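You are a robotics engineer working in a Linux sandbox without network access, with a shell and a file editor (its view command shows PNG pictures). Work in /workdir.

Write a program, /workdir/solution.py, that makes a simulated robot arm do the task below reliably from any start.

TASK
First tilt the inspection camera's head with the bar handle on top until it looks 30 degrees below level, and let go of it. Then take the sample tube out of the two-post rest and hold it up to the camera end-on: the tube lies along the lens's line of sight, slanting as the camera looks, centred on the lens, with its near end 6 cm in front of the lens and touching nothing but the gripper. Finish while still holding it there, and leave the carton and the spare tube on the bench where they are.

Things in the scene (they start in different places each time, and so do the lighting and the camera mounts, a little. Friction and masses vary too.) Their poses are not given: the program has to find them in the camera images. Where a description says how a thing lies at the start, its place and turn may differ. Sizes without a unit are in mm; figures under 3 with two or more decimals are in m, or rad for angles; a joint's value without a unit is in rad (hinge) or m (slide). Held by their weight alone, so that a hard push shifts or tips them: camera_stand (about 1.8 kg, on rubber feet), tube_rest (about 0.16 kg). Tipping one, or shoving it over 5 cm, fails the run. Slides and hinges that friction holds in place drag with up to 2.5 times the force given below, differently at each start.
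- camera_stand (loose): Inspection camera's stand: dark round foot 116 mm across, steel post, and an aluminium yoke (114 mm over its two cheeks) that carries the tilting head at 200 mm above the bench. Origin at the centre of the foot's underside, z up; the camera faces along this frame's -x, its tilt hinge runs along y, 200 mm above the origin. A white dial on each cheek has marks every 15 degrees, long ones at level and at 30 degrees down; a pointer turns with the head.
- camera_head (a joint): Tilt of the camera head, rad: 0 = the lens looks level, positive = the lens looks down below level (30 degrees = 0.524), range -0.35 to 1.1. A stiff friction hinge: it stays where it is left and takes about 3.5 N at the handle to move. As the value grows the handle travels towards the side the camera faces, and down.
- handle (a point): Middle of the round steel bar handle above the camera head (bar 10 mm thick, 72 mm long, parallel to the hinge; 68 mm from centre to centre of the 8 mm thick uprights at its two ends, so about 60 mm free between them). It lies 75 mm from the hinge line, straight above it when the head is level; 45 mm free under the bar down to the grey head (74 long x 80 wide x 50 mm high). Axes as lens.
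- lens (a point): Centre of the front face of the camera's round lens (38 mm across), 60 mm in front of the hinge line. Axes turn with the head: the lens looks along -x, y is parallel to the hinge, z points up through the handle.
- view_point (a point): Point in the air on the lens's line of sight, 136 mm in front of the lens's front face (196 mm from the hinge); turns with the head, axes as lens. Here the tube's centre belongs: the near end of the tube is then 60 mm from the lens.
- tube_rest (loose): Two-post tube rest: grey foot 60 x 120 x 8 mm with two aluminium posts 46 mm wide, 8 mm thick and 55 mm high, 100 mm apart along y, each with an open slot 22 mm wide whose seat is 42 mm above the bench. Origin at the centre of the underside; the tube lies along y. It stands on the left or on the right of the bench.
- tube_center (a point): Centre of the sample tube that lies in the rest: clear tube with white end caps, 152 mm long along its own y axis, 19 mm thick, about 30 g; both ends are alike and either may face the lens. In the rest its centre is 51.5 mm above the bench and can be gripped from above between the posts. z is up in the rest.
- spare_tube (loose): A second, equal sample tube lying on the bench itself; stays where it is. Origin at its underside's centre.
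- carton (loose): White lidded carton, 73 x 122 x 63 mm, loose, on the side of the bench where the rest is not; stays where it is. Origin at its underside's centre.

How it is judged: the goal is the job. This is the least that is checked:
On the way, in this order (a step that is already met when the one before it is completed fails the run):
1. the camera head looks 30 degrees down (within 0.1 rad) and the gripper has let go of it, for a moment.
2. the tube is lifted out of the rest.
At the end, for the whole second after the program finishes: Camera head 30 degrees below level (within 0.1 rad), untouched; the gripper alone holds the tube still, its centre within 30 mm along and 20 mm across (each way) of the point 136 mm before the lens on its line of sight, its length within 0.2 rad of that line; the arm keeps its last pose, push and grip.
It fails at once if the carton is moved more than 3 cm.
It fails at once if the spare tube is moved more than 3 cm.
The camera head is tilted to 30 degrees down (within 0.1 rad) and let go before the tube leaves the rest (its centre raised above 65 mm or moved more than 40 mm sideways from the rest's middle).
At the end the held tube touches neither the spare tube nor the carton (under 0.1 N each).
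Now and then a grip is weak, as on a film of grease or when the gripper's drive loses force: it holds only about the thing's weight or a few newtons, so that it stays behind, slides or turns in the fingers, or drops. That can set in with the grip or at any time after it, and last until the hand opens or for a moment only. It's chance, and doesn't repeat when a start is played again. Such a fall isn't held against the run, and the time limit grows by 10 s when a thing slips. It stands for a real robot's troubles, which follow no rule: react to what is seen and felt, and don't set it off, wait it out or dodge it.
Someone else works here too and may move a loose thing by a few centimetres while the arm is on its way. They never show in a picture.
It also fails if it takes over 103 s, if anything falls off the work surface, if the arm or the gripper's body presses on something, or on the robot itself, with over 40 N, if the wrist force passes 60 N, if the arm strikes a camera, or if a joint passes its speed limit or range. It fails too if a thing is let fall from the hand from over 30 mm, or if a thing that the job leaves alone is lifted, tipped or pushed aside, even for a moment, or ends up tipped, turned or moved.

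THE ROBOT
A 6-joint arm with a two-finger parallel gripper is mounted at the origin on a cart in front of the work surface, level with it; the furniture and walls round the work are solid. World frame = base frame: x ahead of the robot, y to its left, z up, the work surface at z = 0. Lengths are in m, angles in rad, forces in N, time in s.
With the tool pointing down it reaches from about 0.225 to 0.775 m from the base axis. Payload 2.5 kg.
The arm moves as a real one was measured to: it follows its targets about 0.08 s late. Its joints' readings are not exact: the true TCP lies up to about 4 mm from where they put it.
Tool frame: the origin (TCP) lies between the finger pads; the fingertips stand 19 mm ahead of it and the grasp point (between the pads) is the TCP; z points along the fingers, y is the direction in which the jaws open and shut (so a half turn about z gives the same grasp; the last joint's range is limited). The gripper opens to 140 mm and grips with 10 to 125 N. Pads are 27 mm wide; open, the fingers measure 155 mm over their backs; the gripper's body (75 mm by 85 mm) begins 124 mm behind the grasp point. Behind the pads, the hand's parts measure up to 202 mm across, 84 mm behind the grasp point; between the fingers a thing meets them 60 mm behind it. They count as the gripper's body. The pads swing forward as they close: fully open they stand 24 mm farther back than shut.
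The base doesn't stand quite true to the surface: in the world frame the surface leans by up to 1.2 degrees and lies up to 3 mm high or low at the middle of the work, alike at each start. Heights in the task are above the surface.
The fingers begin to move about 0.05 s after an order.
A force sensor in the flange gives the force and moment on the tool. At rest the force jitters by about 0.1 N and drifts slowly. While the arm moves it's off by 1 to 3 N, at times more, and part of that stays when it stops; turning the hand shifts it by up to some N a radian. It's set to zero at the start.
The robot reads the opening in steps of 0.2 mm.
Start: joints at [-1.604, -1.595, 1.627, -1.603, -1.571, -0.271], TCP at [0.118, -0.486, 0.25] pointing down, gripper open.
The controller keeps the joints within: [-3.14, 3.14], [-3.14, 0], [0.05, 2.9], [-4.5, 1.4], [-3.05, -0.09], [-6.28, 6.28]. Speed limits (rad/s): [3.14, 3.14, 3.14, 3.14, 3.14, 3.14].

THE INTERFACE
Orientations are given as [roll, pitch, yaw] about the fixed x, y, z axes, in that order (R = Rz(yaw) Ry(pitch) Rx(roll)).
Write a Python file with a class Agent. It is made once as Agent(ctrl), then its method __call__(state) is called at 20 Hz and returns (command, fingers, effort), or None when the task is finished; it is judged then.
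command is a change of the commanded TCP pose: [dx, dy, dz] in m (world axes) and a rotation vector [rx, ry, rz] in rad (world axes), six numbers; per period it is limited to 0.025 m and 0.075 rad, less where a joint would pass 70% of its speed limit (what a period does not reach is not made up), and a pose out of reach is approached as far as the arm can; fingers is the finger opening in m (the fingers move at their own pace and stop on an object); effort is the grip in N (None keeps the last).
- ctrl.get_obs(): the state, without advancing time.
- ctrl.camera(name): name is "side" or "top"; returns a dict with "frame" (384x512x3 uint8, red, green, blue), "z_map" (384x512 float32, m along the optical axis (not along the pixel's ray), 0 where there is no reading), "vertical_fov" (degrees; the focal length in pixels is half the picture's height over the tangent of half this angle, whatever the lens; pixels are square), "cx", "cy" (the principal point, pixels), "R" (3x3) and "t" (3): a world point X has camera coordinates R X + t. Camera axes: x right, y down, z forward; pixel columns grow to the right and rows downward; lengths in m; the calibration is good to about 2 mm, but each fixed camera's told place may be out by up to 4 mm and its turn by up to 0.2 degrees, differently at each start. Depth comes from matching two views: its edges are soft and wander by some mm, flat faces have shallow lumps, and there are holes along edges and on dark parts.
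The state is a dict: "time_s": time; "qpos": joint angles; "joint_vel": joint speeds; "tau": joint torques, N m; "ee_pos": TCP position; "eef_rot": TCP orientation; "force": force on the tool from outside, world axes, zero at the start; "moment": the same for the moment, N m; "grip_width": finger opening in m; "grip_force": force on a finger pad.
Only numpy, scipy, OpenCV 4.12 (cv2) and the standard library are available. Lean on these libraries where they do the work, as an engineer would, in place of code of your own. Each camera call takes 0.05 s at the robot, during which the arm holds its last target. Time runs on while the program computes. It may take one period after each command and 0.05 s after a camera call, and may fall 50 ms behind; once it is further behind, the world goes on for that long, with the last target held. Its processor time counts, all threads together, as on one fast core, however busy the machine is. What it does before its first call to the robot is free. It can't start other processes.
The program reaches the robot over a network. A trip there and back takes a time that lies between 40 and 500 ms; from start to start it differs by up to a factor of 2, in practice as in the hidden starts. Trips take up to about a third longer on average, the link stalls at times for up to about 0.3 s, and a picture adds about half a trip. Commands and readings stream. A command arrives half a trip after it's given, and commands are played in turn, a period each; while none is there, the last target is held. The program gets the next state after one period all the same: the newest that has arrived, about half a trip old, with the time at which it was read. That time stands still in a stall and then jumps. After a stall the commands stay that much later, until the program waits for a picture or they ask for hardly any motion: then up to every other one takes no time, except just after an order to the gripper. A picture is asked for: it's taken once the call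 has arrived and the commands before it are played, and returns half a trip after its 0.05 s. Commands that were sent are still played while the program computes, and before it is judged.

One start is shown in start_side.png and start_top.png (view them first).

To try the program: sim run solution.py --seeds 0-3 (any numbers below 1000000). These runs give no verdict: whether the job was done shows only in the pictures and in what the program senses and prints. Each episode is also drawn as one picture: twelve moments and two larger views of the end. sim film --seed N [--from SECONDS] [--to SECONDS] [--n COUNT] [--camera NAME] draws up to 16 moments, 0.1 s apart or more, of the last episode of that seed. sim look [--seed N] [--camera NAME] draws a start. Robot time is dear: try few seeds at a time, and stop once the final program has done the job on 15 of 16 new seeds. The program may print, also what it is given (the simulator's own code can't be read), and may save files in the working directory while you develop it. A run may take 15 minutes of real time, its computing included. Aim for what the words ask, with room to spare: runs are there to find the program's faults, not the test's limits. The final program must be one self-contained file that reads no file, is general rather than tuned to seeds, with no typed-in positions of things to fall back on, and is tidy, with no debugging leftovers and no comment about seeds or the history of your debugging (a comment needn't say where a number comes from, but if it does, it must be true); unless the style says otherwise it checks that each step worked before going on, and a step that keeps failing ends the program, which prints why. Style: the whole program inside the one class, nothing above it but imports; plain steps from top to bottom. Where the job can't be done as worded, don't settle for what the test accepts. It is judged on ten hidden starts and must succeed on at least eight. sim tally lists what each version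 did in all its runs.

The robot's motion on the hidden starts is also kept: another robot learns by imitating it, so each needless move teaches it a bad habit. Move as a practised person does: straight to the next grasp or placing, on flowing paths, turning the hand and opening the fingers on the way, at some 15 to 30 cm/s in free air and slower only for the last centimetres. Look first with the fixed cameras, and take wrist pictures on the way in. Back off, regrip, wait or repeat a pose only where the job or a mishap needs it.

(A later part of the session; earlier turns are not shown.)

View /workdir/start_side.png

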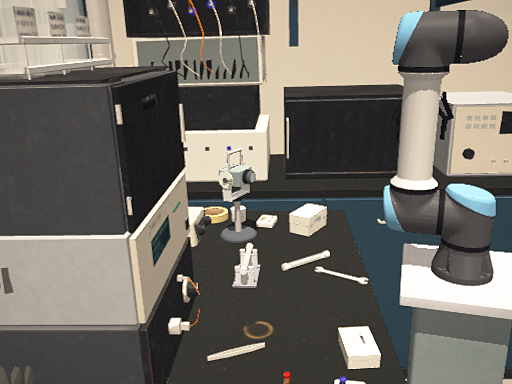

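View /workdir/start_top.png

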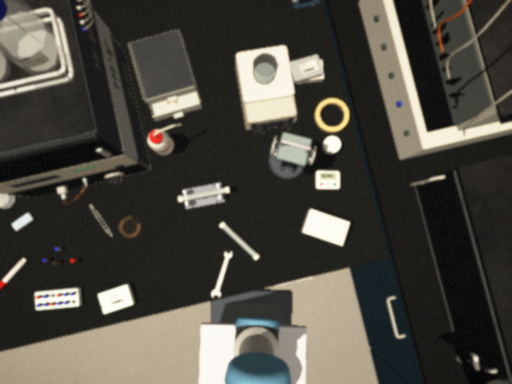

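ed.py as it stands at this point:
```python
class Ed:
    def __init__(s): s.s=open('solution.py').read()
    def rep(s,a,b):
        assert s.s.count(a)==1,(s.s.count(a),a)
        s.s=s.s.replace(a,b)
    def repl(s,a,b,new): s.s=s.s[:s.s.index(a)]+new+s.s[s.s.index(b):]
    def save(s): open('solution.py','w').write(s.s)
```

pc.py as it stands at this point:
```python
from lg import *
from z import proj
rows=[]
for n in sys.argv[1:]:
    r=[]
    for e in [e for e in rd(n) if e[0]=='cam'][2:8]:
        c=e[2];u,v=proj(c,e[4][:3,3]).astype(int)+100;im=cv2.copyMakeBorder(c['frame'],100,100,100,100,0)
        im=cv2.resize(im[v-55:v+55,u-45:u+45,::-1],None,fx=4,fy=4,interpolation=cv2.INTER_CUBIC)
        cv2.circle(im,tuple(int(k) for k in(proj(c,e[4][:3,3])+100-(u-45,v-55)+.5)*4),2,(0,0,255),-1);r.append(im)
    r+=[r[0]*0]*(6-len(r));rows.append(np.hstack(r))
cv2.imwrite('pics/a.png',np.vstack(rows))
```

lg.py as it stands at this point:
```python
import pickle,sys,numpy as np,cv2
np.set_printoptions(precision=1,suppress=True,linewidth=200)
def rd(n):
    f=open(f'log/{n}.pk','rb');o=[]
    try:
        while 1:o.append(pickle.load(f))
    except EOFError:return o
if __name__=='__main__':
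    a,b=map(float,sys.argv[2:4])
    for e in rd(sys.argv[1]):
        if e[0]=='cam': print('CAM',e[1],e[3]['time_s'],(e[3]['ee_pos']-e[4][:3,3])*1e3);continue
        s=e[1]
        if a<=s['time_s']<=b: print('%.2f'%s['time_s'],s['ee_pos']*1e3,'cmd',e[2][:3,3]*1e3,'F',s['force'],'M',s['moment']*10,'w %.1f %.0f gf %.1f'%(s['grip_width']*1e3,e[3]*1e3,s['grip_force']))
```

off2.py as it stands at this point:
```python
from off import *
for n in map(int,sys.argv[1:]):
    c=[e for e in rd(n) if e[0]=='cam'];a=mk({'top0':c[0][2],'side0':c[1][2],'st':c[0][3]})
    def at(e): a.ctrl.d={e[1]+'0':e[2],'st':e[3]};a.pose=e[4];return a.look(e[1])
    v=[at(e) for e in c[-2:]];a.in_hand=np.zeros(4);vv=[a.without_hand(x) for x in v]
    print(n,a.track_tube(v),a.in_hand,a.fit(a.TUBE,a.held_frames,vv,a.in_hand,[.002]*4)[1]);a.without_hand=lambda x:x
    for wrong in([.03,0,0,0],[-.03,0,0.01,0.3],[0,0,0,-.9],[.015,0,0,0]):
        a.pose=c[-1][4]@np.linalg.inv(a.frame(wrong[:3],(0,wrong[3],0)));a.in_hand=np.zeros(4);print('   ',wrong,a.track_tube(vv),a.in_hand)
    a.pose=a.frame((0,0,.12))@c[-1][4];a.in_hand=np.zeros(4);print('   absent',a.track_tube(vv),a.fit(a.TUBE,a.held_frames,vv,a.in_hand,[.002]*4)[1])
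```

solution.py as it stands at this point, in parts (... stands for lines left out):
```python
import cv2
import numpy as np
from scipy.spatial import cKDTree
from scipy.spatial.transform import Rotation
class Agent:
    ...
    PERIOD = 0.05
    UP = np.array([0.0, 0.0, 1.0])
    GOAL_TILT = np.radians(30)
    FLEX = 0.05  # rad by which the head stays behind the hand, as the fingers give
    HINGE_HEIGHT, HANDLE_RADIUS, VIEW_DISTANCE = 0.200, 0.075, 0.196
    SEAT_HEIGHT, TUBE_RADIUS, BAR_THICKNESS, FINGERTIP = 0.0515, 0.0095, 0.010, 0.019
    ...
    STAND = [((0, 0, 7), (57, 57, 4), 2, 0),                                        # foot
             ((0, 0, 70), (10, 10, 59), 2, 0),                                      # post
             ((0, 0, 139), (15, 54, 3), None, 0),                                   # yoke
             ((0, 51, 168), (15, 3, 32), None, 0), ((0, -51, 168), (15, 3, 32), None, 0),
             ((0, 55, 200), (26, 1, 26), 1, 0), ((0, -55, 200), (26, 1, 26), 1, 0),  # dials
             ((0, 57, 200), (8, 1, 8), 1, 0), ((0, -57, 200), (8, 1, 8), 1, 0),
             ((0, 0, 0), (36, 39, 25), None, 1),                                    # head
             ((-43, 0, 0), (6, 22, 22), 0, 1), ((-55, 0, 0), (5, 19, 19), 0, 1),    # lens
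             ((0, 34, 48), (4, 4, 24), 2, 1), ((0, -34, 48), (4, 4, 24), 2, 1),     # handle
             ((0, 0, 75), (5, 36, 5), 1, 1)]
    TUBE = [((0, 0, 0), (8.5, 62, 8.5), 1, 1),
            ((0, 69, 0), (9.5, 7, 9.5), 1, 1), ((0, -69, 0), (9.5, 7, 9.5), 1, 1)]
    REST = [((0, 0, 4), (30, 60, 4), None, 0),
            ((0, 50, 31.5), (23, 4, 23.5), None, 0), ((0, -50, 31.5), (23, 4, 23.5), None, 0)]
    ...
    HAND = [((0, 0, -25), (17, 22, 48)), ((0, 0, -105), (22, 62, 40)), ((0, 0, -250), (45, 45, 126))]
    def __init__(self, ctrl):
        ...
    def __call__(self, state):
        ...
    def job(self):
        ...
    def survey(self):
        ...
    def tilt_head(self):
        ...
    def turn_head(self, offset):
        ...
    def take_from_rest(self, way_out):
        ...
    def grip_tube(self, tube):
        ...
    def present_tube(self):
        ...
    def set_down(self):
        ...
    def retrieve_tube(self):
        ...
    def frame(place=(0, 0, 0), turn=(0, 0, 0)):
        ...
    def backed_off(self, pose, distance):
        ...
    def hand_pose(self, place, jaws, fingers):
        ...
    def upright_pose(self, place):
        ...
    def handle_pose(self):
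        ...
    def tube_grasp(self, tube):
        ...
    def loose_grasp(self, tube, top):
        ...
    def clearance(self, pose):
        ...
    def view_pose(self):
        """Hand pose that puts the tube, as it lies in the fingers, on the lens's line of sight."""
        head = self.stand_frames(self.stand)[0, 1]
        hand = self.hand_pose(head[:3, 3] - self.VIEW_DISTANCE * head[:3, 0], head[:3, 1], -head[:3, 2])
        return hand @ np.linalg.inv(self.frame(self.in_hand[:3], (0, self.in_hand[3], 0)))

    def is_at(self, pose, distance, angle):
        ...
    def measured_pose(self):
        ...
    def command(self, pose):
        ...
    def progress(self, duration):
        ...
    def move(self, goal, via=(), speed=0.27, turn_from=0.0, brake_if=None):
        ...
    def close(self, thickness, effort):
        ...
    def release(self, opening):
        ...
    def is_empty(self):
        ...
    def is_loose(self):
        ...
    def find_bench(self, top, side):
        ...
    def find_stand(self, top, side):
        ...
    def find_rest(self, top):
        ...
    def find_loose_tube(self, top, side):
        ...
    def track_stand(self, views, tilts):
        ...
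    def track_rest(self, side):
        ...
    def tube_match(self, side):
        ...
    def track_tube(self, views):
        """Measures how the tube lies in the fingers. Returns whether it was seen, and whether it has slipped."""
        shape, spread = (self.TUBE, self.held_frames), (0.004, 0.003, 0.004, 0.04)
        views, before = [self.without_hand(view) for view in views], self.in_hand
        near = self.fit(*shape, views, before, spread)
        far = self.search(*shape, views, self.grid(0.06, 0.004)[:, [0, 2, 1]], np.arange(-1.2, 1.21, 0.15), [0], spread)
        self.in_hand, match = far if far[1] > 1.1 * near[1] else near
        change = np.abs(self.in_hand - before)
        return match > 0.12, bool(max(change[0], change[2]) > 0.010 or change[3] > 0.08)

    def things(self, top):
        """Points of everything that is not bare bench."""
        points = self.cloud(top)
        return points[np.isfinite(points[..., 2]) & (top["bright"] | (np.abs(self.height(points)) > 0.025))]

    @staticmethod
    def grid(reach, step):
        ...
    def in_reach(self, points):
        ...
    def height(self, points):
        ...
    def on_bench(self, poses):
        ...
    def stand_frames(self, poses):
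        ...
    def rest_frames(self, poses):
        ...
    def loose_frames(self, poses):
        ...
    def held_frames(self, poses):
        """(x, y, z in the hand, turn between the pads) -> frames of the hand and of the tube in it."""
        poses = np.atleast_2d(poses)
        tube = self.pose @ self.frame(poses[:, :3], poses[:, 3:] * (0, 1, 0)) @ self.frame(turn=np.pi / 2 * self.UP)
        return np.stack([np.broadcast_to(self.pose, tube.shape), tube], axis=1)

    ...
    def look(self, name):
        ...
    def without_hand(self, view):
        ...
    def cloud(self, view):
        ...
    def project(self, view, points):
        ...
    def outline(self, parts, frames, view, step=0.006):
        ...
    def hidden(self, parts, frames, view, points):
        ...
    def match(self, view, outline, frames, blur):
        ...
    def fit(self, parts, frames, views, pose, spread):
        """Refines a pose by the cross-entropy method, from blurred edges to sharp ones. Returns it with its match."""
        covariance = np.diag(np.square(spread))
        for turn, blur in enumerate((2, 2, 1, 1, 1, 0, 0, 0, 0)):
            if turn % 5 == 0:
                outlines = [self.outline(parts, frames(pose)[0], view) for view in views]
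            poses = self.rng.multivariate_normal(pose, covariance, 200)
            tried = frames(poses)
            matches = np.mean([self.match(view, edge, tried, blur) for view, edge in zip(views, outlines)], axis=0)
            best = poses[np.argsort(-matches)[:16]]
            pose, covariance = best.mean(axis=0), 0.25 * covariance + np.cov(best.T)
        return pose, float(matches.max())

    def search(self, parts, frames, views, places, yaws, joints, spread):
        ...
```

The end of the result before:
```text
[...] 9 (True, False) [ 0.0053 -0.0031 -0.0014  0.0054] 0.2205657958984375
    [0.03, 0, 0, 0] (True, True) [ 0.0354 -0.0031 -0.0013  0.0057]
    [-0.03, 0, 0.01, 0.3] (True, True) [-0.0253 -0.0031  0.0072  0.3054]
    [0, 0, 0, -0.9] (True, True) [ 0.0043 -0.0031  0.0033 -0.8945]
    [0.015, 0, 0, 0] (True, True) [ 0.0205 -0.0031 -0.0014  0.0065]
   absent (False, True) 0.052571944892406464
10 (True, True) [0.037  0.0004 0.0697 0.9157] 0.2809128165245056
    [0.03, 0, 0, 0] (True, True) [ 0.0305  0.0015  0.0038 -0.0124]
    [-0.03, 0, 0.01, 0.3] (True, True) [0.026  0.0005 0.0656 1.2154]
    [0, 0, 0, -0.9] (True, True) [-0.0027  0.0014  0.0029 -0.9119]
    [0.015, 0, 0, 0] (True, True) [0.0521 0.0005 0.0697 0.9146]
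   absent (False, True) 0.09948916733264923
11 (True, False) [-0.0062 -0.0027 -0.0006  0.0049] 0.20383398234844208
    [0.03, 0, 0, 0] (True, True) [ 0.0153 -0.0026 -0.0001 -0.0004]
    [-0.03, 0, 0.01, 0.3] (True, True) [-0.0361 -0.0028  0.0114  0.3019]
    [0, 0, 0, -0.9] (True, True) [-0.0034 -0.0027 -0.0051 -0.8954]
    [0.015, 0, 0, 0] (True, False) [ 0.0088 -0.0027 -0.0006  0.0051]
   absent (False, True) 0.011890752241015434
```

```bash
cd /workdir; python3 - <<'E'
from ed import *
e=Ed()
e.rep('''        return hand @ np.linalg.inv(self.frame(self.in_hand[:3], (0, self.in_hand[3], 0)))
''','''        held = self.held_frames(self.in_hand)[0, 1] @ self.frame(turn=-np.pi / 2 * self.UP)
        return hand @ np.linalg.inv(held) @ self.pose
''')
e.rep('''(x, y, z in the hand, turn between the pads) ->''','''(slide along the tube, y and z of the grip in the hand, turn between the pads) ->''')
e.rep('''        tube = self.pose @ self.frame(poses[:, :3], poses[:, 3:] * (0, 1, 0)) @ self.frame(turn=np.pi / 2 * self.UP)
''','''        grip = self.pose @ self.frame(poses[:, :3] * (0, 1, 1), poses[:, 3:] * (0, 1, 0))
        tube = grip @ self.frame(poses[:, :3] * (1, 0, 0), np.pi / 2 * self.UP)
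''')
e.repl('''        near = self.fit(*shape''','    def things','''        grips = self.grid(0.06, 0.004)[:, [0, 2, 1]]
        grips = grips[np.abs(grips[:, 2] + 0.01) < 0.027]
        near = self.fit(*shape, views, before, spread)
        far = self.search(*shape, views, grips, np.arange(-1.2, 1.21, 0.1), [0], spread)
        self.in_hand, match = far if far[1] > 1.15 * near[1] and abs(far[0][1]) < 0.015 else near
        change = np.abs(self.in_hand - before)
        return match > 0.1, bool(max(change[0], change[2]) > 0.010 or change[3] > 0.08)

''')
e.rep('''Returns it with its match."""''','''Returns it with its match
        in the view that bears it out least."""''')
e.rep('''            matches = np.mean([self.match(view, edge, tried, blur) for view, edge in zip(views, outlines)], axis=0)
            best = poses[np.argsort(-matches)[:16]]
''','''            matches = np.array([self.match(view, edge, tried, blur) for view, edge in zip(views, outlines)])
            best = poses[np.argsort(-matches.sum(axis=0))[:16]]
''')
e.rep("return pose, float(matches.max())","return pose, float(matches.min(axis=0).max())")
e.save()
E
sed -i 's/a.pose=c\[-1\]\[4\]@np.linalg.inv(a.frame(wrong\[:3\],(0,wrong\[3\],0)))/a.pose=c[-1][4]@np.linalg.inv(a.frame((0,0,wrong[2]),(0,wrong[3],0))@a.frame((wrong[0],0,0)))/' off2.py;python3 off2.py 0 1 8 9 10 11
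```

```text
0 (True, False) [ 0.0014 -0.003  -0.0018 -0.0015] 0.1643497198820114
    [0.03, 0, 0, 0] (True, True) [ 0.0314 -0.003  -0.0019 -0.0016]
    [-0.03, 0, 0.01, 0.3] (True, True) [-0.0292 -0.003   0.0082  0.2982]
    [0, 0, 0, -0.9] (True, True) [ 0.0037 -0.003  -0.003  -0.9025]
    [0.015, 0, 0, 0] (True, True) [ 0.0164 -0.003  -0.0018 -0.0019]
   absent (False, True) 0.01603676751255989
1 (True, False) [-0.0061  0.0056 -0.0004 -0.0015] 0.16450195014476776
    [0.03, 0, 0, 0] (True, True) [ 0.023   0.0036 -0.0012 -0.0095]
    [-0.03, 0, 0.01, 0.3] (True, True) [-0.0362  0.0056  0.0097  0.2982]
    [0, 0, 0, -0.9] (True, True) [-0.0056  0.0056 -0.0007 -0.9012]
    [0.015, 0, 0, 0] (True, False) [ 0.0089  0.0056 -0.0004 -0.0021]
   absent (False, True) -0.2741055488586426
8 (True, True) [ 0.0107 -0.0056  0.0006 -0.0028] 0.17521622776985168
    [0.03, 0, 0, 0] (True, True) [ 0.0406 -0.0056  0.0006 -0.002 ]
    [-0.03, 0, 0.01, 0.3] (True, True) [-0.0191 -0.0057  0.0107  0.2971]
    [0, 0, 0, -0.9] (True, True) [ 0.0099 -0.0056  0.001  -0.9031]
    [0.015, 0, 0, 0] (True, True) [ 0.0258 -0.0055  0.0008 -0.0046]
   absent (False, True) 0.0
9 (True, False) [ 0.0054 -0.0031 -0.0013  0.0055] 0.16707658767700195
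    [0.03, 0, 0, 0] (True, True) [ 0.0353 -0.0031 -0.0012  0.0052]
    [-0.03, 0, 0.01, 0.3] (True, True) [-0.0251 -0.0031  0.0084  0.3063]
    [0, 0, 0, -0.9] (True, True) [ 0.007  -0.0031 -0.002  -0.8948]
    [0.015, 0, 0, 0] (True, True) [ 0.0204 -0.0031 -0.0012  0.0068]
   absent (False, True) 0.0
10 (True, False) [ 0.0005  0.0013  0.0039 -0.0123] 0.1131470650434494
    [0.03, 0, 0, 0] (True, True) [ 0.0215  0.0028  0.0014 -0.026 ]
    [-0.03, 0, 0.01, 0.3] (True, True) [-0.0282  0.0013  0.0145  0.2874]
    [0, 0, 0, -0.9] (True, True) [-0.0044  0.0014  0.0063 -0.9125]
    [0.015, 0, 0, 0] (True, True) [ 0.0155  0.0014  0.0037 -0.0122]
   absent (False, True) -0.24978691339492798
11 (True, False) [-0.0062 -0.0027 -0.0006  0.0053] 0.1732131391763687
    [0.03, 0, 0, 0] (True, True) [ 0.0239 -0.0027 -0.0008  0.0014]
    [-0.03, 0, 0.01, 0.3] (True, True) [-0.0364 -0.0028  0.0093  0.3048]
    [0, 0, 0, -0.9] (True, True) [-0.0054 -0.0027 -0.0009 -0.8948]
    [0.015, 0, 0, 0] (True, False) [ 0.0089 -0.0028 -0.0005  0.0053]
   absent (False, True) 0.00029816647293046117
```

```bash
cd /workdir; sed -i 's/return match > 0.1, bool/return match > 0.05, bool/' solution.py; python3 pc.py 10 8
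cat solution.py wrap.txt > dbg.py; cat >> dbg.py <<'E'
B2 = Agent
class Agent(B2):
    forced = False
    def track_tube(s, v):
        r = super().track_tube(v)
        if not s.forced:
            s.forced = True
            return False, False
        return r
E
sim run dbg.py --seeds 5-6
```

View /workdir/pics/a.png

```text
seed 5: ran (38.28 s, 1.49 s of it while the program computed)
  peaks (forces smoothed over 0.04 s; joint_speed as a share of its limit): {'wrist_N': 7.1, 'joint_speed': 0.33}
  printed:
    log 13
    t=6.2 stand [ 0.0004 -0.0014  0.     -0.0054 -0.0054] [ 0.643  0.008  0.    -0.131 -0.144]
    t=7.8 close True [-0.0006  0.0001  0.    ] 0.00644 59
    t=10.8 stand [-0.0004  0.0013  0.      0.0078  0.6699] [ 0.642  0.009  0.    -0.124  0.526]
    t=13.7 rest True [-0.0008  0.0008  0.     -0.0025  0.    ] [ 0.537  0.198  0.    -0.405  0.005]
    t=16.2 close True [ 0. -0.  0.] 0.01679 49
    t=20.6 stand [ 0.0002 -0.0003 -0.      0.006  -0.0198] [ 0.642  0.009  0.    -0.118  0.506]
    t=20.6 tube (True, False) [0. 0. 0. 0.] [-0.0002  0.0017  0.0001  0.0053] [-0.0022 -0.0027  0.0034]
    The tube is not firm in the fingers: setting it down.
    loose [0.3523 0.1961 0.0071] [-0.99  0.14  0.  ]
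    t=33.1 close True [-0. -0.  0.] 0.015870000000000002 49
    t=36.4 stand [ 0.      0.0004 -0.      0.0026 -0.0009] [ 0.642  0.009 -0.    -0.115  0.505]
    t=36.4 tube (True, False) [0.     0.     0.0145 0.    ] [-0.0017  0.0013  0.015  -0.0058] [-0.0019 -0.0011 -0.0002]
    Done: the tube is before the lens, which looks 29 degrees down.
seed 6: ran (32.25 s, 1.27 s of it while the program computed)
  peaks (forces smoothed over 0.04 s; joint_speed as a share of its limit): {'wrist_N': 6.58, 'joint_speed': 0.36}
  printed:
    log 12
    t=5.1 stand [-0.0001 -0.     -0.     -0.0014 -0.0017] [ 0.62   0.009 -0.    -0.068  0.21 ]
    t=6.7 close True [-0.0027  0.0002 -0.0006] 0.00621 59
    t=8.6 stand [ 0.0004 -0.0016  0.     -0.0049  0.3256] [ 0.617  0.008  0.    -0.073  0.536]
    t=11.6 rest True [ 0.      0.0002 -0.     -0.0027 -0.    ] [ 0.386 -0.288 -0.     0.441  0.003]
    t=13.8 close True [-0. -0.  0.] 0.016560000000000002 50
    t=17.3 stand [-0.0004  0.001  -0.      0.0011 -0.0049] [ 0.617  0.009 -0.    -0.072  0.531]
    t=17.3 tube (True, False) [0. 0. 0. 0.] [ 0.0025 -0.     -0.0004  0.0037] [-0.0028  0.0009 -0.0007]
    The tube is not firm in the fingers: setting it down.
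    loose [ 0.4476 -0.1066  0.0132] [-0.99  0.14 -0.  ]
    t=28.0 close True [ 0.  0. -0.] 0.01564 49
    t=30.5 stand [-0.0001  0.0002 -0.     -0.0004 -0.0009] [ 0.617  0.009 -0.    -0.072  0.53 ]
    t=30.5 tube (True, False) [0.     0.     0.0145 0.    ] [ 0.0025  0.0001  0.0142 -0.0004] [-0.0022  0.0005 -0.0014]
    Done: the tube is before the lens, which looks 30 degrees down.
seed 5 drawn, picture: /workdir/pics/film_22_5.png
seed 6 drawn, picture: /workdir/pics/film_22_6.png
2 run
```

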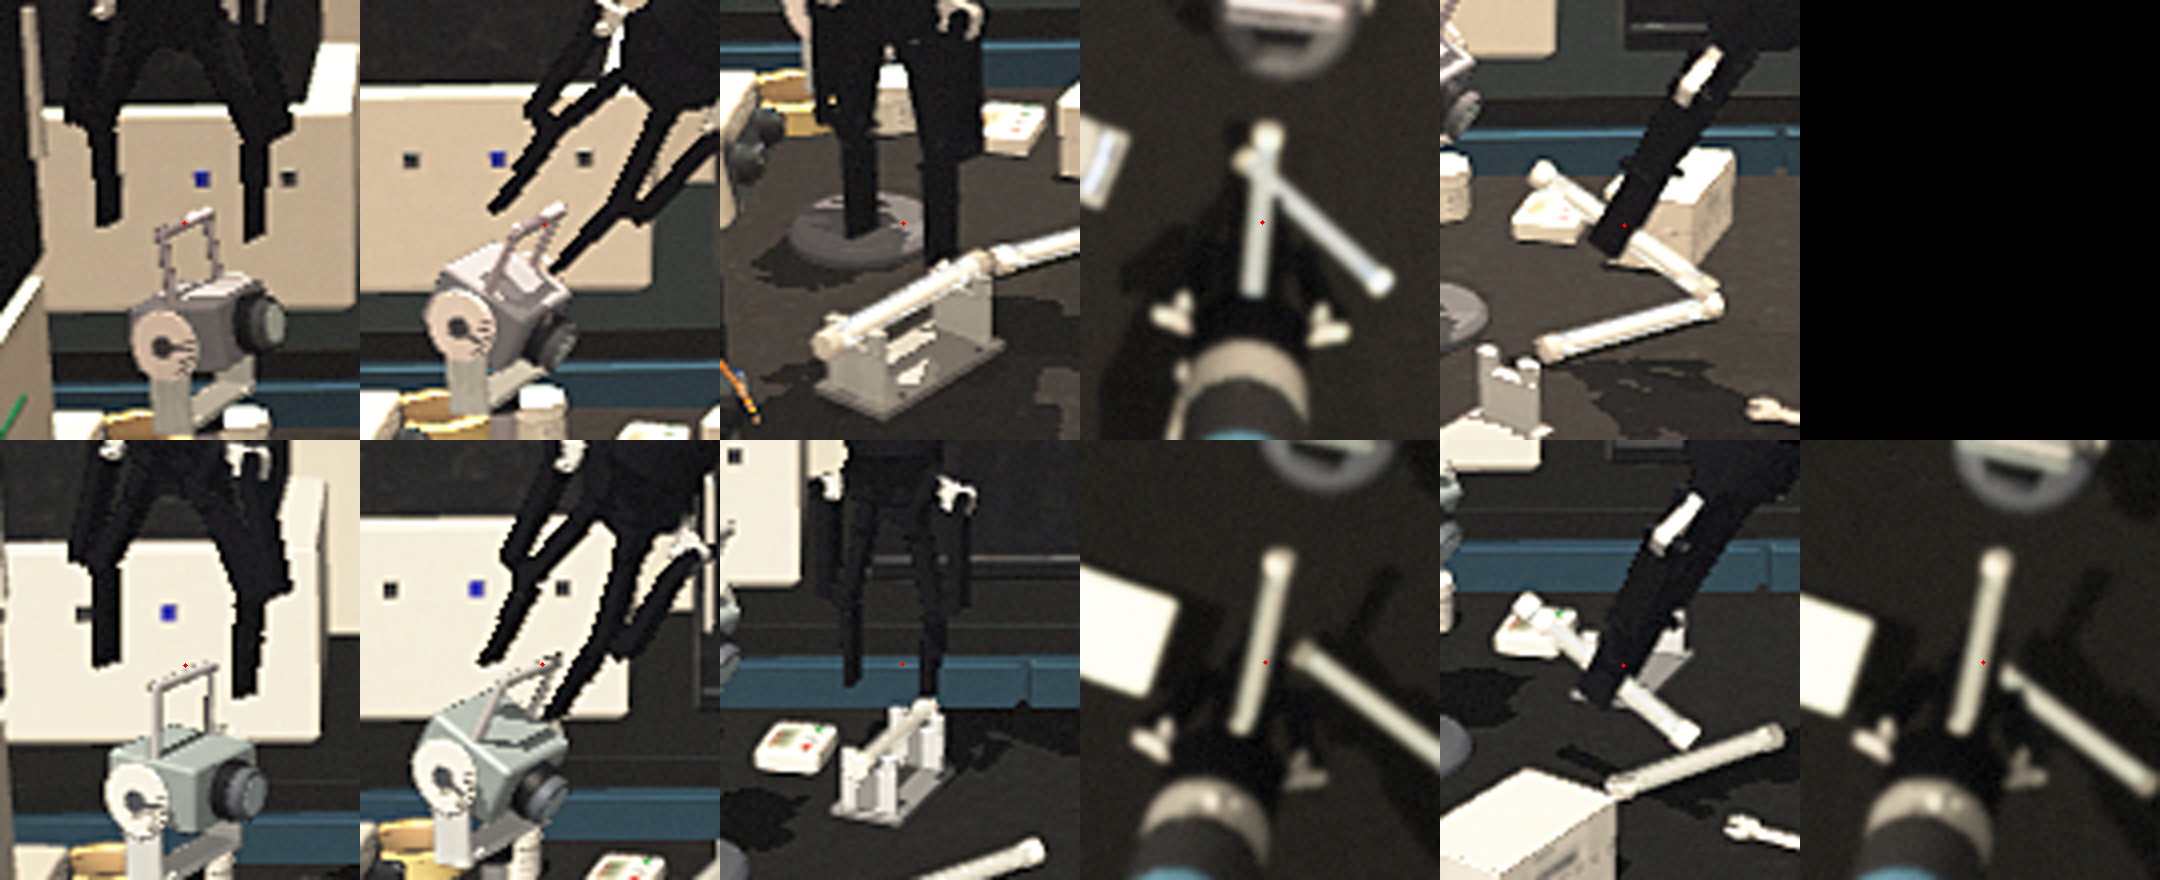

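```bash
cd /workdir; cat solution.py wrap.txt > dbg.py; cat >> dbg.py <<'E'
B2 = Agent
class Agent(B2):
    k = None
    def present_tube(s):
        if s.k is None: s.k = 0
        return (yield from super().present_tube())
    def command(s, pose):
        c, f, e = super().command(pose)
        if s.k is not None:
            s.k += 1
            at = (9, 14, 22, 34)[s.n % 4]
            if at <= s.k < at + 4: f = 0.035
        return c, f, e
E
sim run dbg.py --seeds 7-10
```

```text
seed 7: ran (22.9 s, 1.18 s of it while the program computed)
  peaks (forces smoothed over 0.04 s; joint_speed as a share of its limit): {'wrist_N': 6.05, 'joint_speed': 0.44}
  printed:
    log 14
    t=5.7 stand [-0.001   0.0011 -0.     -0.0111 -0.0135] [ 0.638  0.083 -0.    -0.171 -0.064]
    t=7.1 close True [-0.003   0.0005 -0.    ] 0.00644 59
    t=9.7 stand [ 0.0004 -0.0012  0.     -0.0002  0.5863] [ 0.636  0.083 -0.    -0.171  0.523]
    t=12.6 rest True [-0.0005  0.0014  0.     -0.0027  0.    ] [ 0.449 -0.152  0.     0.638  0.001]
    t=14.8 close True [-0.0023 -0.0017  0.    ] 0.01679 49
    The tube has slipped out of the fingers.
    loose [0.5521 0.1175 0.0094] [ 0.5   0.87 -0.01]
    Giving up: there is no room for the hand over the fallen tube
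seed 8: ran (33.22 s, 1.46 s of it while the program computed)
  peaks (forces smoothed over 0.04 s; joint_speed as a share of its limit): {'wrist_N': 4.87, 'joint_speed': 0.36}; upsets: ['camera_stand was moved 16 mm at 27.2 s']
  printed:
    log 16
    t=6.8 stand [ 0.0001 -0.0004 -0.     -0.0008  0.002 ] [ 0.646  0.085 -0.     0.163  0.143]
    t=8.6 close True [-0.0005 -0.0001 -0.0001] 0.00644 59
    t=11.0 stand [ 0.0007 -0.0009  0.     -0.0002  0.3962] [ 0.646  0.084 -0.     0.163  0.539]
    t=14.1 rest True [ 0.0004  0.0002  0.     -0.0029  0.    ] [ 0.373  0.239  0.    -0.521 -0.001]
    t=16.5 close True [-0.  0. -0.] 0.016560000000000002 49
    The tube has slipped out of the fingers.
    t=22.3 rest True [ 0.0008 -0.0031  0.     -0.0021  0.    ] [ 0.374  0.236  0.    -0.523 -0.001]
    t=24.6 close True [ 0.0027 -0.0016  0.    ] 0.022770000000000002 49
    t=28.5 stand [ 0.0085  0.0133  0.     -0.0009 -0.0125] [ 0.655  0.097 -0.     0.162  0.527]
    t=28.5 tube (True, False) [0. 0. 0. 0.] [-0.0015  0.0006 -0.0077  0.0025] [ 0.0098  0.013  -0.0054]
    t=31.4 stand [0.     0.     0.     0.0002 0.0012] [ 0.655  0.097 -0.     0.162  0.528]
    t=31.4 tube (True, False) [-0.0015  0.0006 -0.0077  0.0025] [-0.0018  0.0011 -0.0076  0.0017] [-0.0001 -0.0006 -0.0003]
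    Done: the tube is before the lens, which looks 30 degrees down.
seed 9: ran (39.28 s, 1.68 s of it while the program computed)
  peaks (forces smoothed over 0.04 s; joint_speed as a share of its limit): {'wrist_N': 9.29, 'joint_speed': 0.46}; upsets: ['camera_stand was moved 22 mm at 18.7 s']
  printed:
    log 15
    t=6.3 stand [-0.0003 -0.      0.     -0.0065  0.0069] [0.619 0.025 0.    0.157 0.084]
    t=8.1 close True [-0.0104 -0.0017 -0.0008] 0.006670000000000001 59
    t=10.6 stand [ 0.0008 -0.0012 -0.      0.0023  0.4368] [ 0.62   0.024 -0.     0.16   0.521]
    t=13.6 rest True [-0.      0.0001  0.     -0.0013 -0.    ] [ 0.485 -0.249  0.    -0.325  0.003]
    t=16.1 close True [-0.004   0.0014  0.    ] 0.01679 49
    The tube has slipped out of the fingers.
    loose [0.4515 0.0539 0.027 ] [ 0.99  0.12 -0.01]
    t=30.2 close True [ 0.0002 -0.0014  0.    ] 0.01679 49
    t=34.7 stand [-0.0195 -0.0092  0.      0.0145 -0.0364] [ 0.6    0.015 -0.     0.174  0.484]
    t=34.7 tube (True, False) [ 0.03 -0.    0.    0.  ] [ 0.0281  0.0016  0.0054 -0.0451] [-0.0257 -0.014   0.0095]
    t=37.4 stand [ 0.     -0.0001  0.      0.0004 -0.0021] [0.6   0.015 0.    0.175 0.482]
    t=37.4 tube (True, False) [ 0.0281  0.0016  0.0054 -0.0451] [ 0.0279  0.0013  0.0037 -0.0575] [ 0.0004  0.0003 -0.0014]
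    Done: the tube is before the lens, which looks 28 degrees down.
seed 10: ran (31.31 s, 1.36 s of it while the program computed)
  peaks (forces smoothed over 0.04 s; joint_speed as a share of its limit): {'wrist_N': 6.78, 'joint_speed': 0.46}
  printed:
    log 17
    t=6.0 stand [ 0.0001 -0.0006 -0.     -0.0053 -0.0142] [ 0.609  0.025 -0.    -0.221 -0.009]
    t=7.7 close True [-0.0035  0.0008 -0.    ] 0.00644 59
    t=10.2 stand [ 0.0005 -0.0008 -0.      0.003   0.5499] [ 0.606  0.025 -0.    -0.218  0.541]
    t=13.1 rest True [-0.0003  0.0004 -0.      0.0042 -0.    ] [ 0.386  0.236  0.    -0.048  0.005]
    t=15.3 close True [-0.  0.  0.] 0.01679 49
    The tube has slipped out of the fingers.
    t=20.6 rest True [-0.0002 -0.0002 -0.     -0.0039  0.    ] [ 0.386  0.236  0.    -0.052  0.005]
    t=23.0 close True [-0.  0.  0.] 0.01679 49
    t=27.1 stand [0.     0.0001 0.     0.0011 0.0138] [ 0.606  0.025 -0.    -0.217  0.554]
    t=27.1 tube (True, True) [ 0. -0.  0.  0.] [ 0.0161 -0.0032 -0.0006  0.0088] [-0.0125 -0.0007 -0.0113]
    The tube has shifted in the fingers: gripping harder.
    t=29.6 stand [ 0.     -0.      0.      0.0004  0.    ] [ 0.606  0.025 -0.    -0.217  0.554]
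    t=29.6 tube (True, False) [ 0.0161 -0.0032 -0.0006  0.0088] [ 0.0181 -0.0044 -0.0014  0.0041] [-0.0015 -0.001  -0.0018]
    Done: the tube is before the lens, which looks 32 degrees down.
seed 7 drawn, picture: /workdir/pics/film_26_7.png
seed 8 drawn, picture: /workdir/pics/film_26_8.png
seed 9 drawn, picture: /workdir/pics/film_26_9.png
seed 10 drawn, picture: /workdir/pics/film_26_10.png
4 run
```

View /workdir/pics/film_26_7.png

View /workdir/pics/film_26_9.png

```bash
cd /workdir; python3 lg.py 15 6.8 8.3 | cut -c1-140; python3 lg.py 15 15 16.3 | cut -c1-140
```

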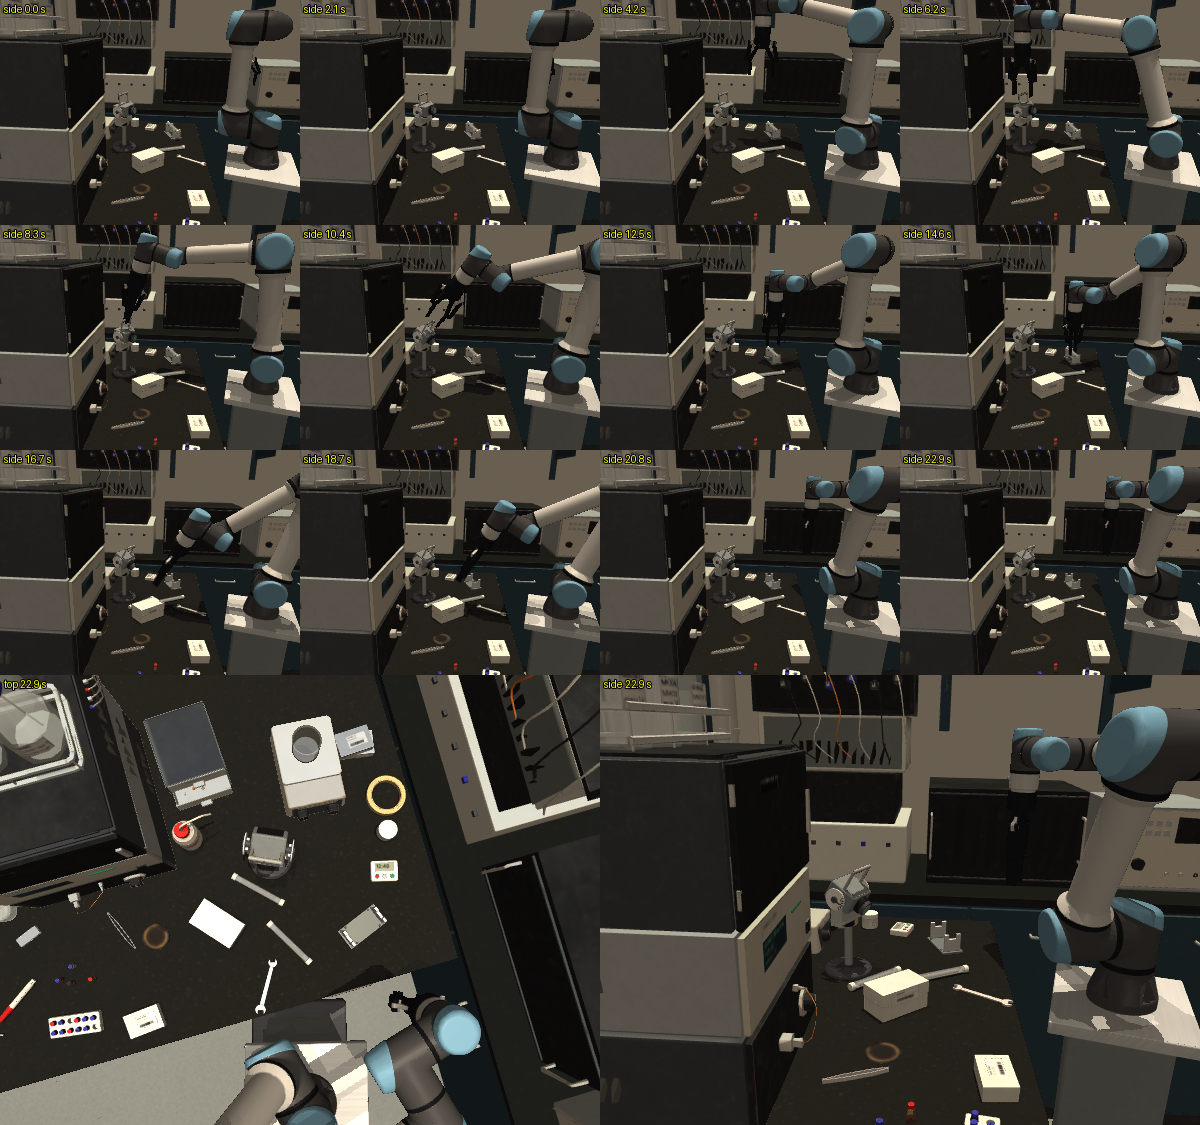

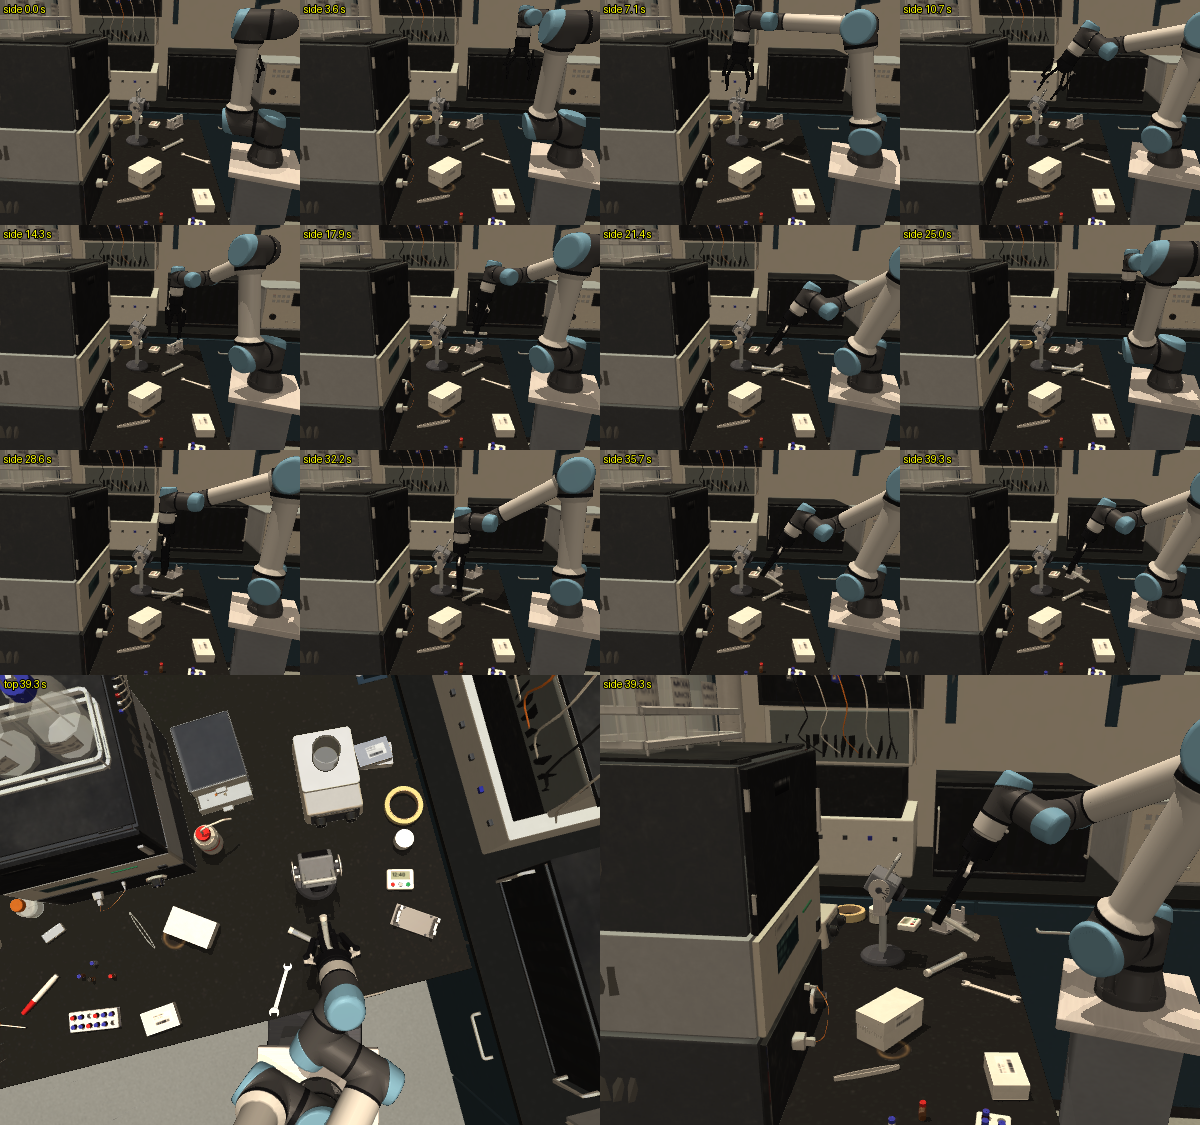

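```text
CAM top 0.6583 [-0. -0.  0.]
CAM side 1.5 [-0. -0.  0.]
CAM side 6.3333 [-0. -0.  0.]
6.81 [614.9  26.1 272.4] cmd [614.9  26.2 272.4] F [-0.7 -0.3  0.1] M [-0.4  1.3  0.2] w 109.9 26 gf 0.0
6.83 [614.9  26.1 272.4] cmd [614.9  26.2 272.4] F [-0.5  0.1  0.2] M [-0.3  1.2  0.1] w 109.9 24 gf 0.0
6.87 [614.9  26.1 272.4] cmd [614.9  26.2 272.4] F [-0.6  0.1  0. ] M [-0.3  1.2  0. ] w 109.9 22 gf 0.0
6.92 [614.9  26.1 272.4] cmd [614.9  26.2 272.4] F [-0.5 -0.1 -0.1] M [-0.3  1.3  0. ] w 109.9 20 gf 0.0
6.97 [614.9  26.2 272.4] cmd [614.9  26.2 272.4] F [-0.4 -0.1 -0.2] M [-0.4  1.3  0.1] w 109.9 18 gf 0.0
7.07 [614.9  26.2 272.4] cmd [614.9  26.2 272.4] F [-0.4  0.  -0.4] M [-0.3  1.3  0.1] w 100.3 16 gf 0.0
7.12 [614.9  26.1 272.4] cmd [614.9  26.2 272.4] F [-0.5 -0.1 -0.3] M [-0.3  1.3  0.2] w 88.3 14 gf 0.0
7.17 [614.9  26.2 272.4] cmd [614.9  26.2 272.4] F [-0.6  0.1 -0.2] M [-0.3  1.3  0.1] w 76.4 12 gf 0.0
7.18 [614.9  26.2 272.4] cmd [614.9  26.2 272.4] F [-0.5  0.  -0. ] M [-0.3  1.2  0.1] w 72.5 10 gf 0.0
7.23 [614.9  26.1 272.4] cmd [614.9  26.2 272.4] F [-0.5 -0.2 -0.3] M [-0.3  1.2  0.1] w 60.5 8 gf 0.0
7.28 [614.9  26.1 272.4] cmd [614.9  26.2 272.4] F [-0.6 -0.1 -0.2] M [-0.3  1.2  0.1] w 48.3 6 gf 0.0
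7.33 [614.9  26.1 272.4] cmd [614.9  26.2 272.4] F [-0.6 -0.1 -0.5] M [-0.3  1.2  0.1] w 36.3 4 gf 0.0
7.42 [614.8  26.1 272.4] cmd [614.9  26.2 272.4] F [-1.6 -0.5  0.6] M [-0.9  5.8  0.1] w 28.1 2 gf 0.7
7.47 [614.7  26.1 272.4] cmd [614.9  26.2 272.4] F [-3.1 -0.5  1.4] M [-1.4  9.9  0.1] w 26.2 0 gf 1.3
7.51 [614.7  26.1 272.4] cmd [614.9  26.2 272.4] F [-4.7 -0.6  1.9] M [-2.  14.2  0.1] w 24.2 0 gf 1.9
7.56 [614.7  26.1 272.5] cmd [614.9  26.2 272.4] F [-4.8 -0.7  2.5] M [-1.8 14.4  0.2] w 22.1 0 gf 1.9
7.61 [614.7  26.1 272.5] cmd [614.9  26.2 272.4] F [-4.6 -0.8  2.8] M [-1.8 14.5  0.1] w 20.2 0 gf 1.9
7.66 [614.7  26.1 272.5] cmd [614.9  26.2 272.4] F [-4.9 -0.8  2.8] M [-1.9 14.4  0.1] w 18.2 0 gf 1.9
7.69 [614.6  26.1 272.5] cmd [614.9  26.2 272.4] F [-0.6 -0.5  2.5] M [-0.3  4.1  0.1] w 16.3 0 gf 0.8
7.74 [614.6  26.1 272.5] cmd [614.9  26.2 272.4] F [-0.5 -0.3  2.5] M [-0.5  4.1  0.1] w 14.5 0 gf 0.8
7.79 [614.6  26.1 272.5] cmd [614.9  26.2 272.4] F [-0.7 -0.3  2.4] M [-0.5  4.1  0.1] w 12.4 0 gf 0.8
7.84 [614.6  26.1 272.5] cmd [614.9  26.2 272.4] F [-0.4 -0.5  2.2] M [-0.5  4.   0. ] w 10.3 0 gf 0.8
7.91 [614.7  26.1 272.6] cmd [614.9  26.2 272.4] F [-3.7 -0.9  2.9] M [-1.7 11.4  0.1] w 8.7 0 gf 19.2
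7.96 [614.7  26.1 272.7] cmd [614.9  26.2 272.4] F [-3.9 -0.7  4.4] M [-1.6 12.5  0.2] w 7.6 0 gf 40.8
8.01 [614.7  26.1 272.8] cmd [614.9  26.2 272.4] F [-4.2 -0.8  4.7] M [-1.5 12.6  0.2] w 6.7 0 gf 58.8
8.03 [614.7  26.1 272.8] cmd [614.9  26.2 272.4] F [-4.5 -0.7  4.6] M [-1.7 12.8  0.3] w 6.7 0 gf 58.9
8.07 [614.7  26.1 272.8] cmd [614.8  26.2 272.4] F [-4.2 -1.   4.6] M [-1.7 12.7  0.3] w 6.7 0 gf 58.9
8.12 [614.7  26.1 272.8] cmd [614.5  26.1 272.3] F [-4.3 -1.1  4.4] M [-1.7 12.7  0.3] w 6.7 0 gf 58.9
8.18 [614.7  26.1 272.8] cmd [613.7  26.  272.3] F [-4.4 -0.9  4.6] M [-1.6 12.7  0.3] w 6.7 0 gf 58.9
8.27 [614.7  26.1 272.8] cmd [612.2  25.7 272.2] F [-4.3 -0.9  4.6] M [-1.7 12.6  0.2] w 6.7 0 gf 58.9
CAM side 10.5583 [-0. -0.  0.]
CAM side 13.625 [-0. -0.  0.]
CAM top 19.3417 [-0. -0.  0.]
CAM side 20.1917 [-0. -0.  0.]
CAM side 21.325 [-0. -0.  0.]
CAM top 24.3 [-0. -0. -0.]
CAM side 25.25 [-0. -0.  0.]
CAM side 31.5917 [-0. -0. -0.]
CAM top 33.8167 [-0.  0. -0.]
CAM side 34.7 [-0. -0. -0.]
CAM top 36.45 [-0. -0. -0.]
CAM side 37.375 [-0.  0. -0.]
CAM top 0.6583 [-0. -0.  0.]
CAM side 1.5 [-0. -0.  0.]
CAM side 6.3333 [-0. -0.  0.]
CAM side 10.5583 [-0. -0.  0.]
CAM side 13.625 [-0. -0.  0.]
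15.04 [ 486.5 -245.9   56.5] cmd [ 486.6 -246.    51.2] F [-1.  -1.3 -0.9] M [ 0.1 -0.1 -0.2] w 60.0 27 gf 0.0
15.09 [ 486.6 -246.    54.4] cmd [ 486.6 -246.    51.2] F [-1.  -0.9 -1.1] M [-0.1 -0.2 -0.1] w 60.0 25 gf 0.0
15.14 [ 486.5 -245.9   52.9] cmd [ 486.6 -246.    51.2] F [-0.4 -1.3 -0.2] M [ 0.1 -0.1 -0.2] w 60.0 23 gf 0.0
15.19 [ 486.5 -245.9   51.9] cmd [ 486.6 -246.    51.2] F [-0.9 -1.9 -0.3] M [ 0.1 -0.1 -0.2] w 60.0 21 gf 0.0
15.22 [ 486.5 -245.9   51.6] cmd [ 486.6 -246.    51.2] F [-0.9 -1.9  0.1] M [ 0.1 -0.2 -0.3] w 60.0 19 gf 0.0
15.27 [ 486.5 -246.    51.3] cmd [ 486.6 -246.    51.2] F [-0.7 -1.6 -0.2] M [ 0.1  0.  -0.1] w 60.0 17 gf 0.0
15.32 [ 486.6 -246.    51.2] cmd [ 486.6 -246.    51.2] F [-0.9 -2.  -0.1] M [ 0.1 -0.1 -0.1] w 60.0 15 gf 0.0
15.38 [ 486.6 -246.    51.2] cmd [ 486.6 -246.    51.2] F [-1.  -1.8  0. ] M [ 0.1 -0.1 -0.3] w 54.1 13 gf 0.0
15.43 [ 486.6 -246.    51.2] cmd [ 486.6 -246.    51.2] F [-0.9 -1.6 -0.1] M [ 0.  -0.2 -0.2] w 42.3 11 gf 0.0
15.47 [ 486.6 -246.    51.2] cmd [ 486.6 -246.    51.2] F [-0.8 -1.7 -0.4] M [ 0.1 -0.1 -0.1] w 37.3 9 gf 0.0
15.53 [ 486.6 -246.    51.2] cmd [ 486.6 -246.    51.2] F [-0.7 -1.8 -0.2] M [ 0.1 -0.1 -0.2] w 35.2 7 gf 0.0
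15.57 [ 486.6 -246.    51.2] cmd [ 486.6 -246.    51.2] F [-0.8 -2.  -0.5] M [ 0.1 -0.1 -0.2] w 33.3 5 gf 0.0
15.62 [ 486.6 -246.    51.2] cmd [ 486.6 -246.    51.2] F [-1.2 -1.8 -0.4] M [ 0.3  0.5 -0.2] w 31.3 3 gf 0.0
15.67 [ 486.6 -246.    51.2] cmd [ 486.6 -246.    51.2] F [-0.8 -2.  -0. ] M [-0.  -0.4 -0.1] w 29.4 1 gf 0.0
15.71 [ 486.6 -246.    51.2] cmd [ 486.6 -246.    51.2] F [-2.  -1.1  0.5] M [ 2.1  3.2 -0.1] w 27.6 0 gf 0.5
15.76 [ 486.5 -246.    51.2] cmd [ 486.6 -246.    51.2] F [-0.7 -2.   0.1] M [ 0.2 -1.  -0.1] w 25.8 0 gf 0.0
15.81 [ 486.5 -246.    51.2] cmd [ 486.6 -246.    51.2] F [-0.5 -1.8 -0.3] M [ 0.1 -1.2 -0.2] w 23.7 0 gf 0.0
15.86 [ 486.5 -246.    51.2] cmd [ 486.6 -246.    51.2] F [-0.3 -1.5 -0.1] M [ 0.2 -1.2 -0.1] w 21.6 0 gf 0.0
15.91 [ 486.5 -246.    51.2] cmd [ 486.6 -246.    51.2] F [-0.5 -1.6 -0. ] M [ 0.1 -1.2 -0.2] w 19.6 0 gf 0.0
15.96 [ 486.6 -246.    51.3] cmd [ 486.6 -246.    51.2] F [-2.7 -0.1  4.4] M [ 4.7  6.3 -0.6] w 18.2 0 gf 18.6
16.01 [ 486.6 -246.1   51.4] cmd [ 486.6 -246.    51.2] F [-3.2 -0.6  5.1] M [ 4.6  6.1 -0.4] w 17.0 0 gf 45.1
16.09 [ 486.6 -246.1   51.5] cmd [ 486.6 -246.    51.3] F [-2.2 -1.2  3.5] M [ 2.6  3.7 -0.2] w 16.8 0 gf 48.6
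16.14 [ 486.6 -246.1   51.5] cmd [ 486.6 -246.    52.1] F [-2.1 -1.1  3.4] M [ 2.6  3.7 -0.3] w 16.8 0 gf 48.6
16.19 [ 486.7 -246.1   51.5] cmd [ 486.6 -246.    54.1] F [-1.8 -1.   3.4] M [ 2.7  3.7 -0.3] w 16.8 0 gf 48.6
16.23 [ 486.6 -246.1   51.5] cmd [ 486.6 -246.    57.8] F [-2.1 -1.2  3.2] M [ 2.6  3.8 -0.3] w 16.8 0 gf 48.6
16.28 [ 486.6 -246.1   51.5] cmd [ 486.6 -245.9   63.3] F [-2.2 -1.3  3.4] M [ 2.6  3.6 -0.3] w 16.8 0 gf 48.6
CAM top 19.3417 [-0. -0.  0.]
CAM side 20.1917 [-0. -0.  0.]
CAM side 21.325 [-0. -0.  0.]
CAM top 24.3 [-0. -0. -0.]
CAM side 25.25 [-0. -0.  0.]
CAM side 31.5917 [-0. -0. -0.]
CAM top 33.8167 [-0.  0. -0.]
CAM side 34.7 [-0. -0. -0.]
CAM top 36.45 [-0. -0. -0.]
CAM side 37.375 [-0.  0. -0.]
```

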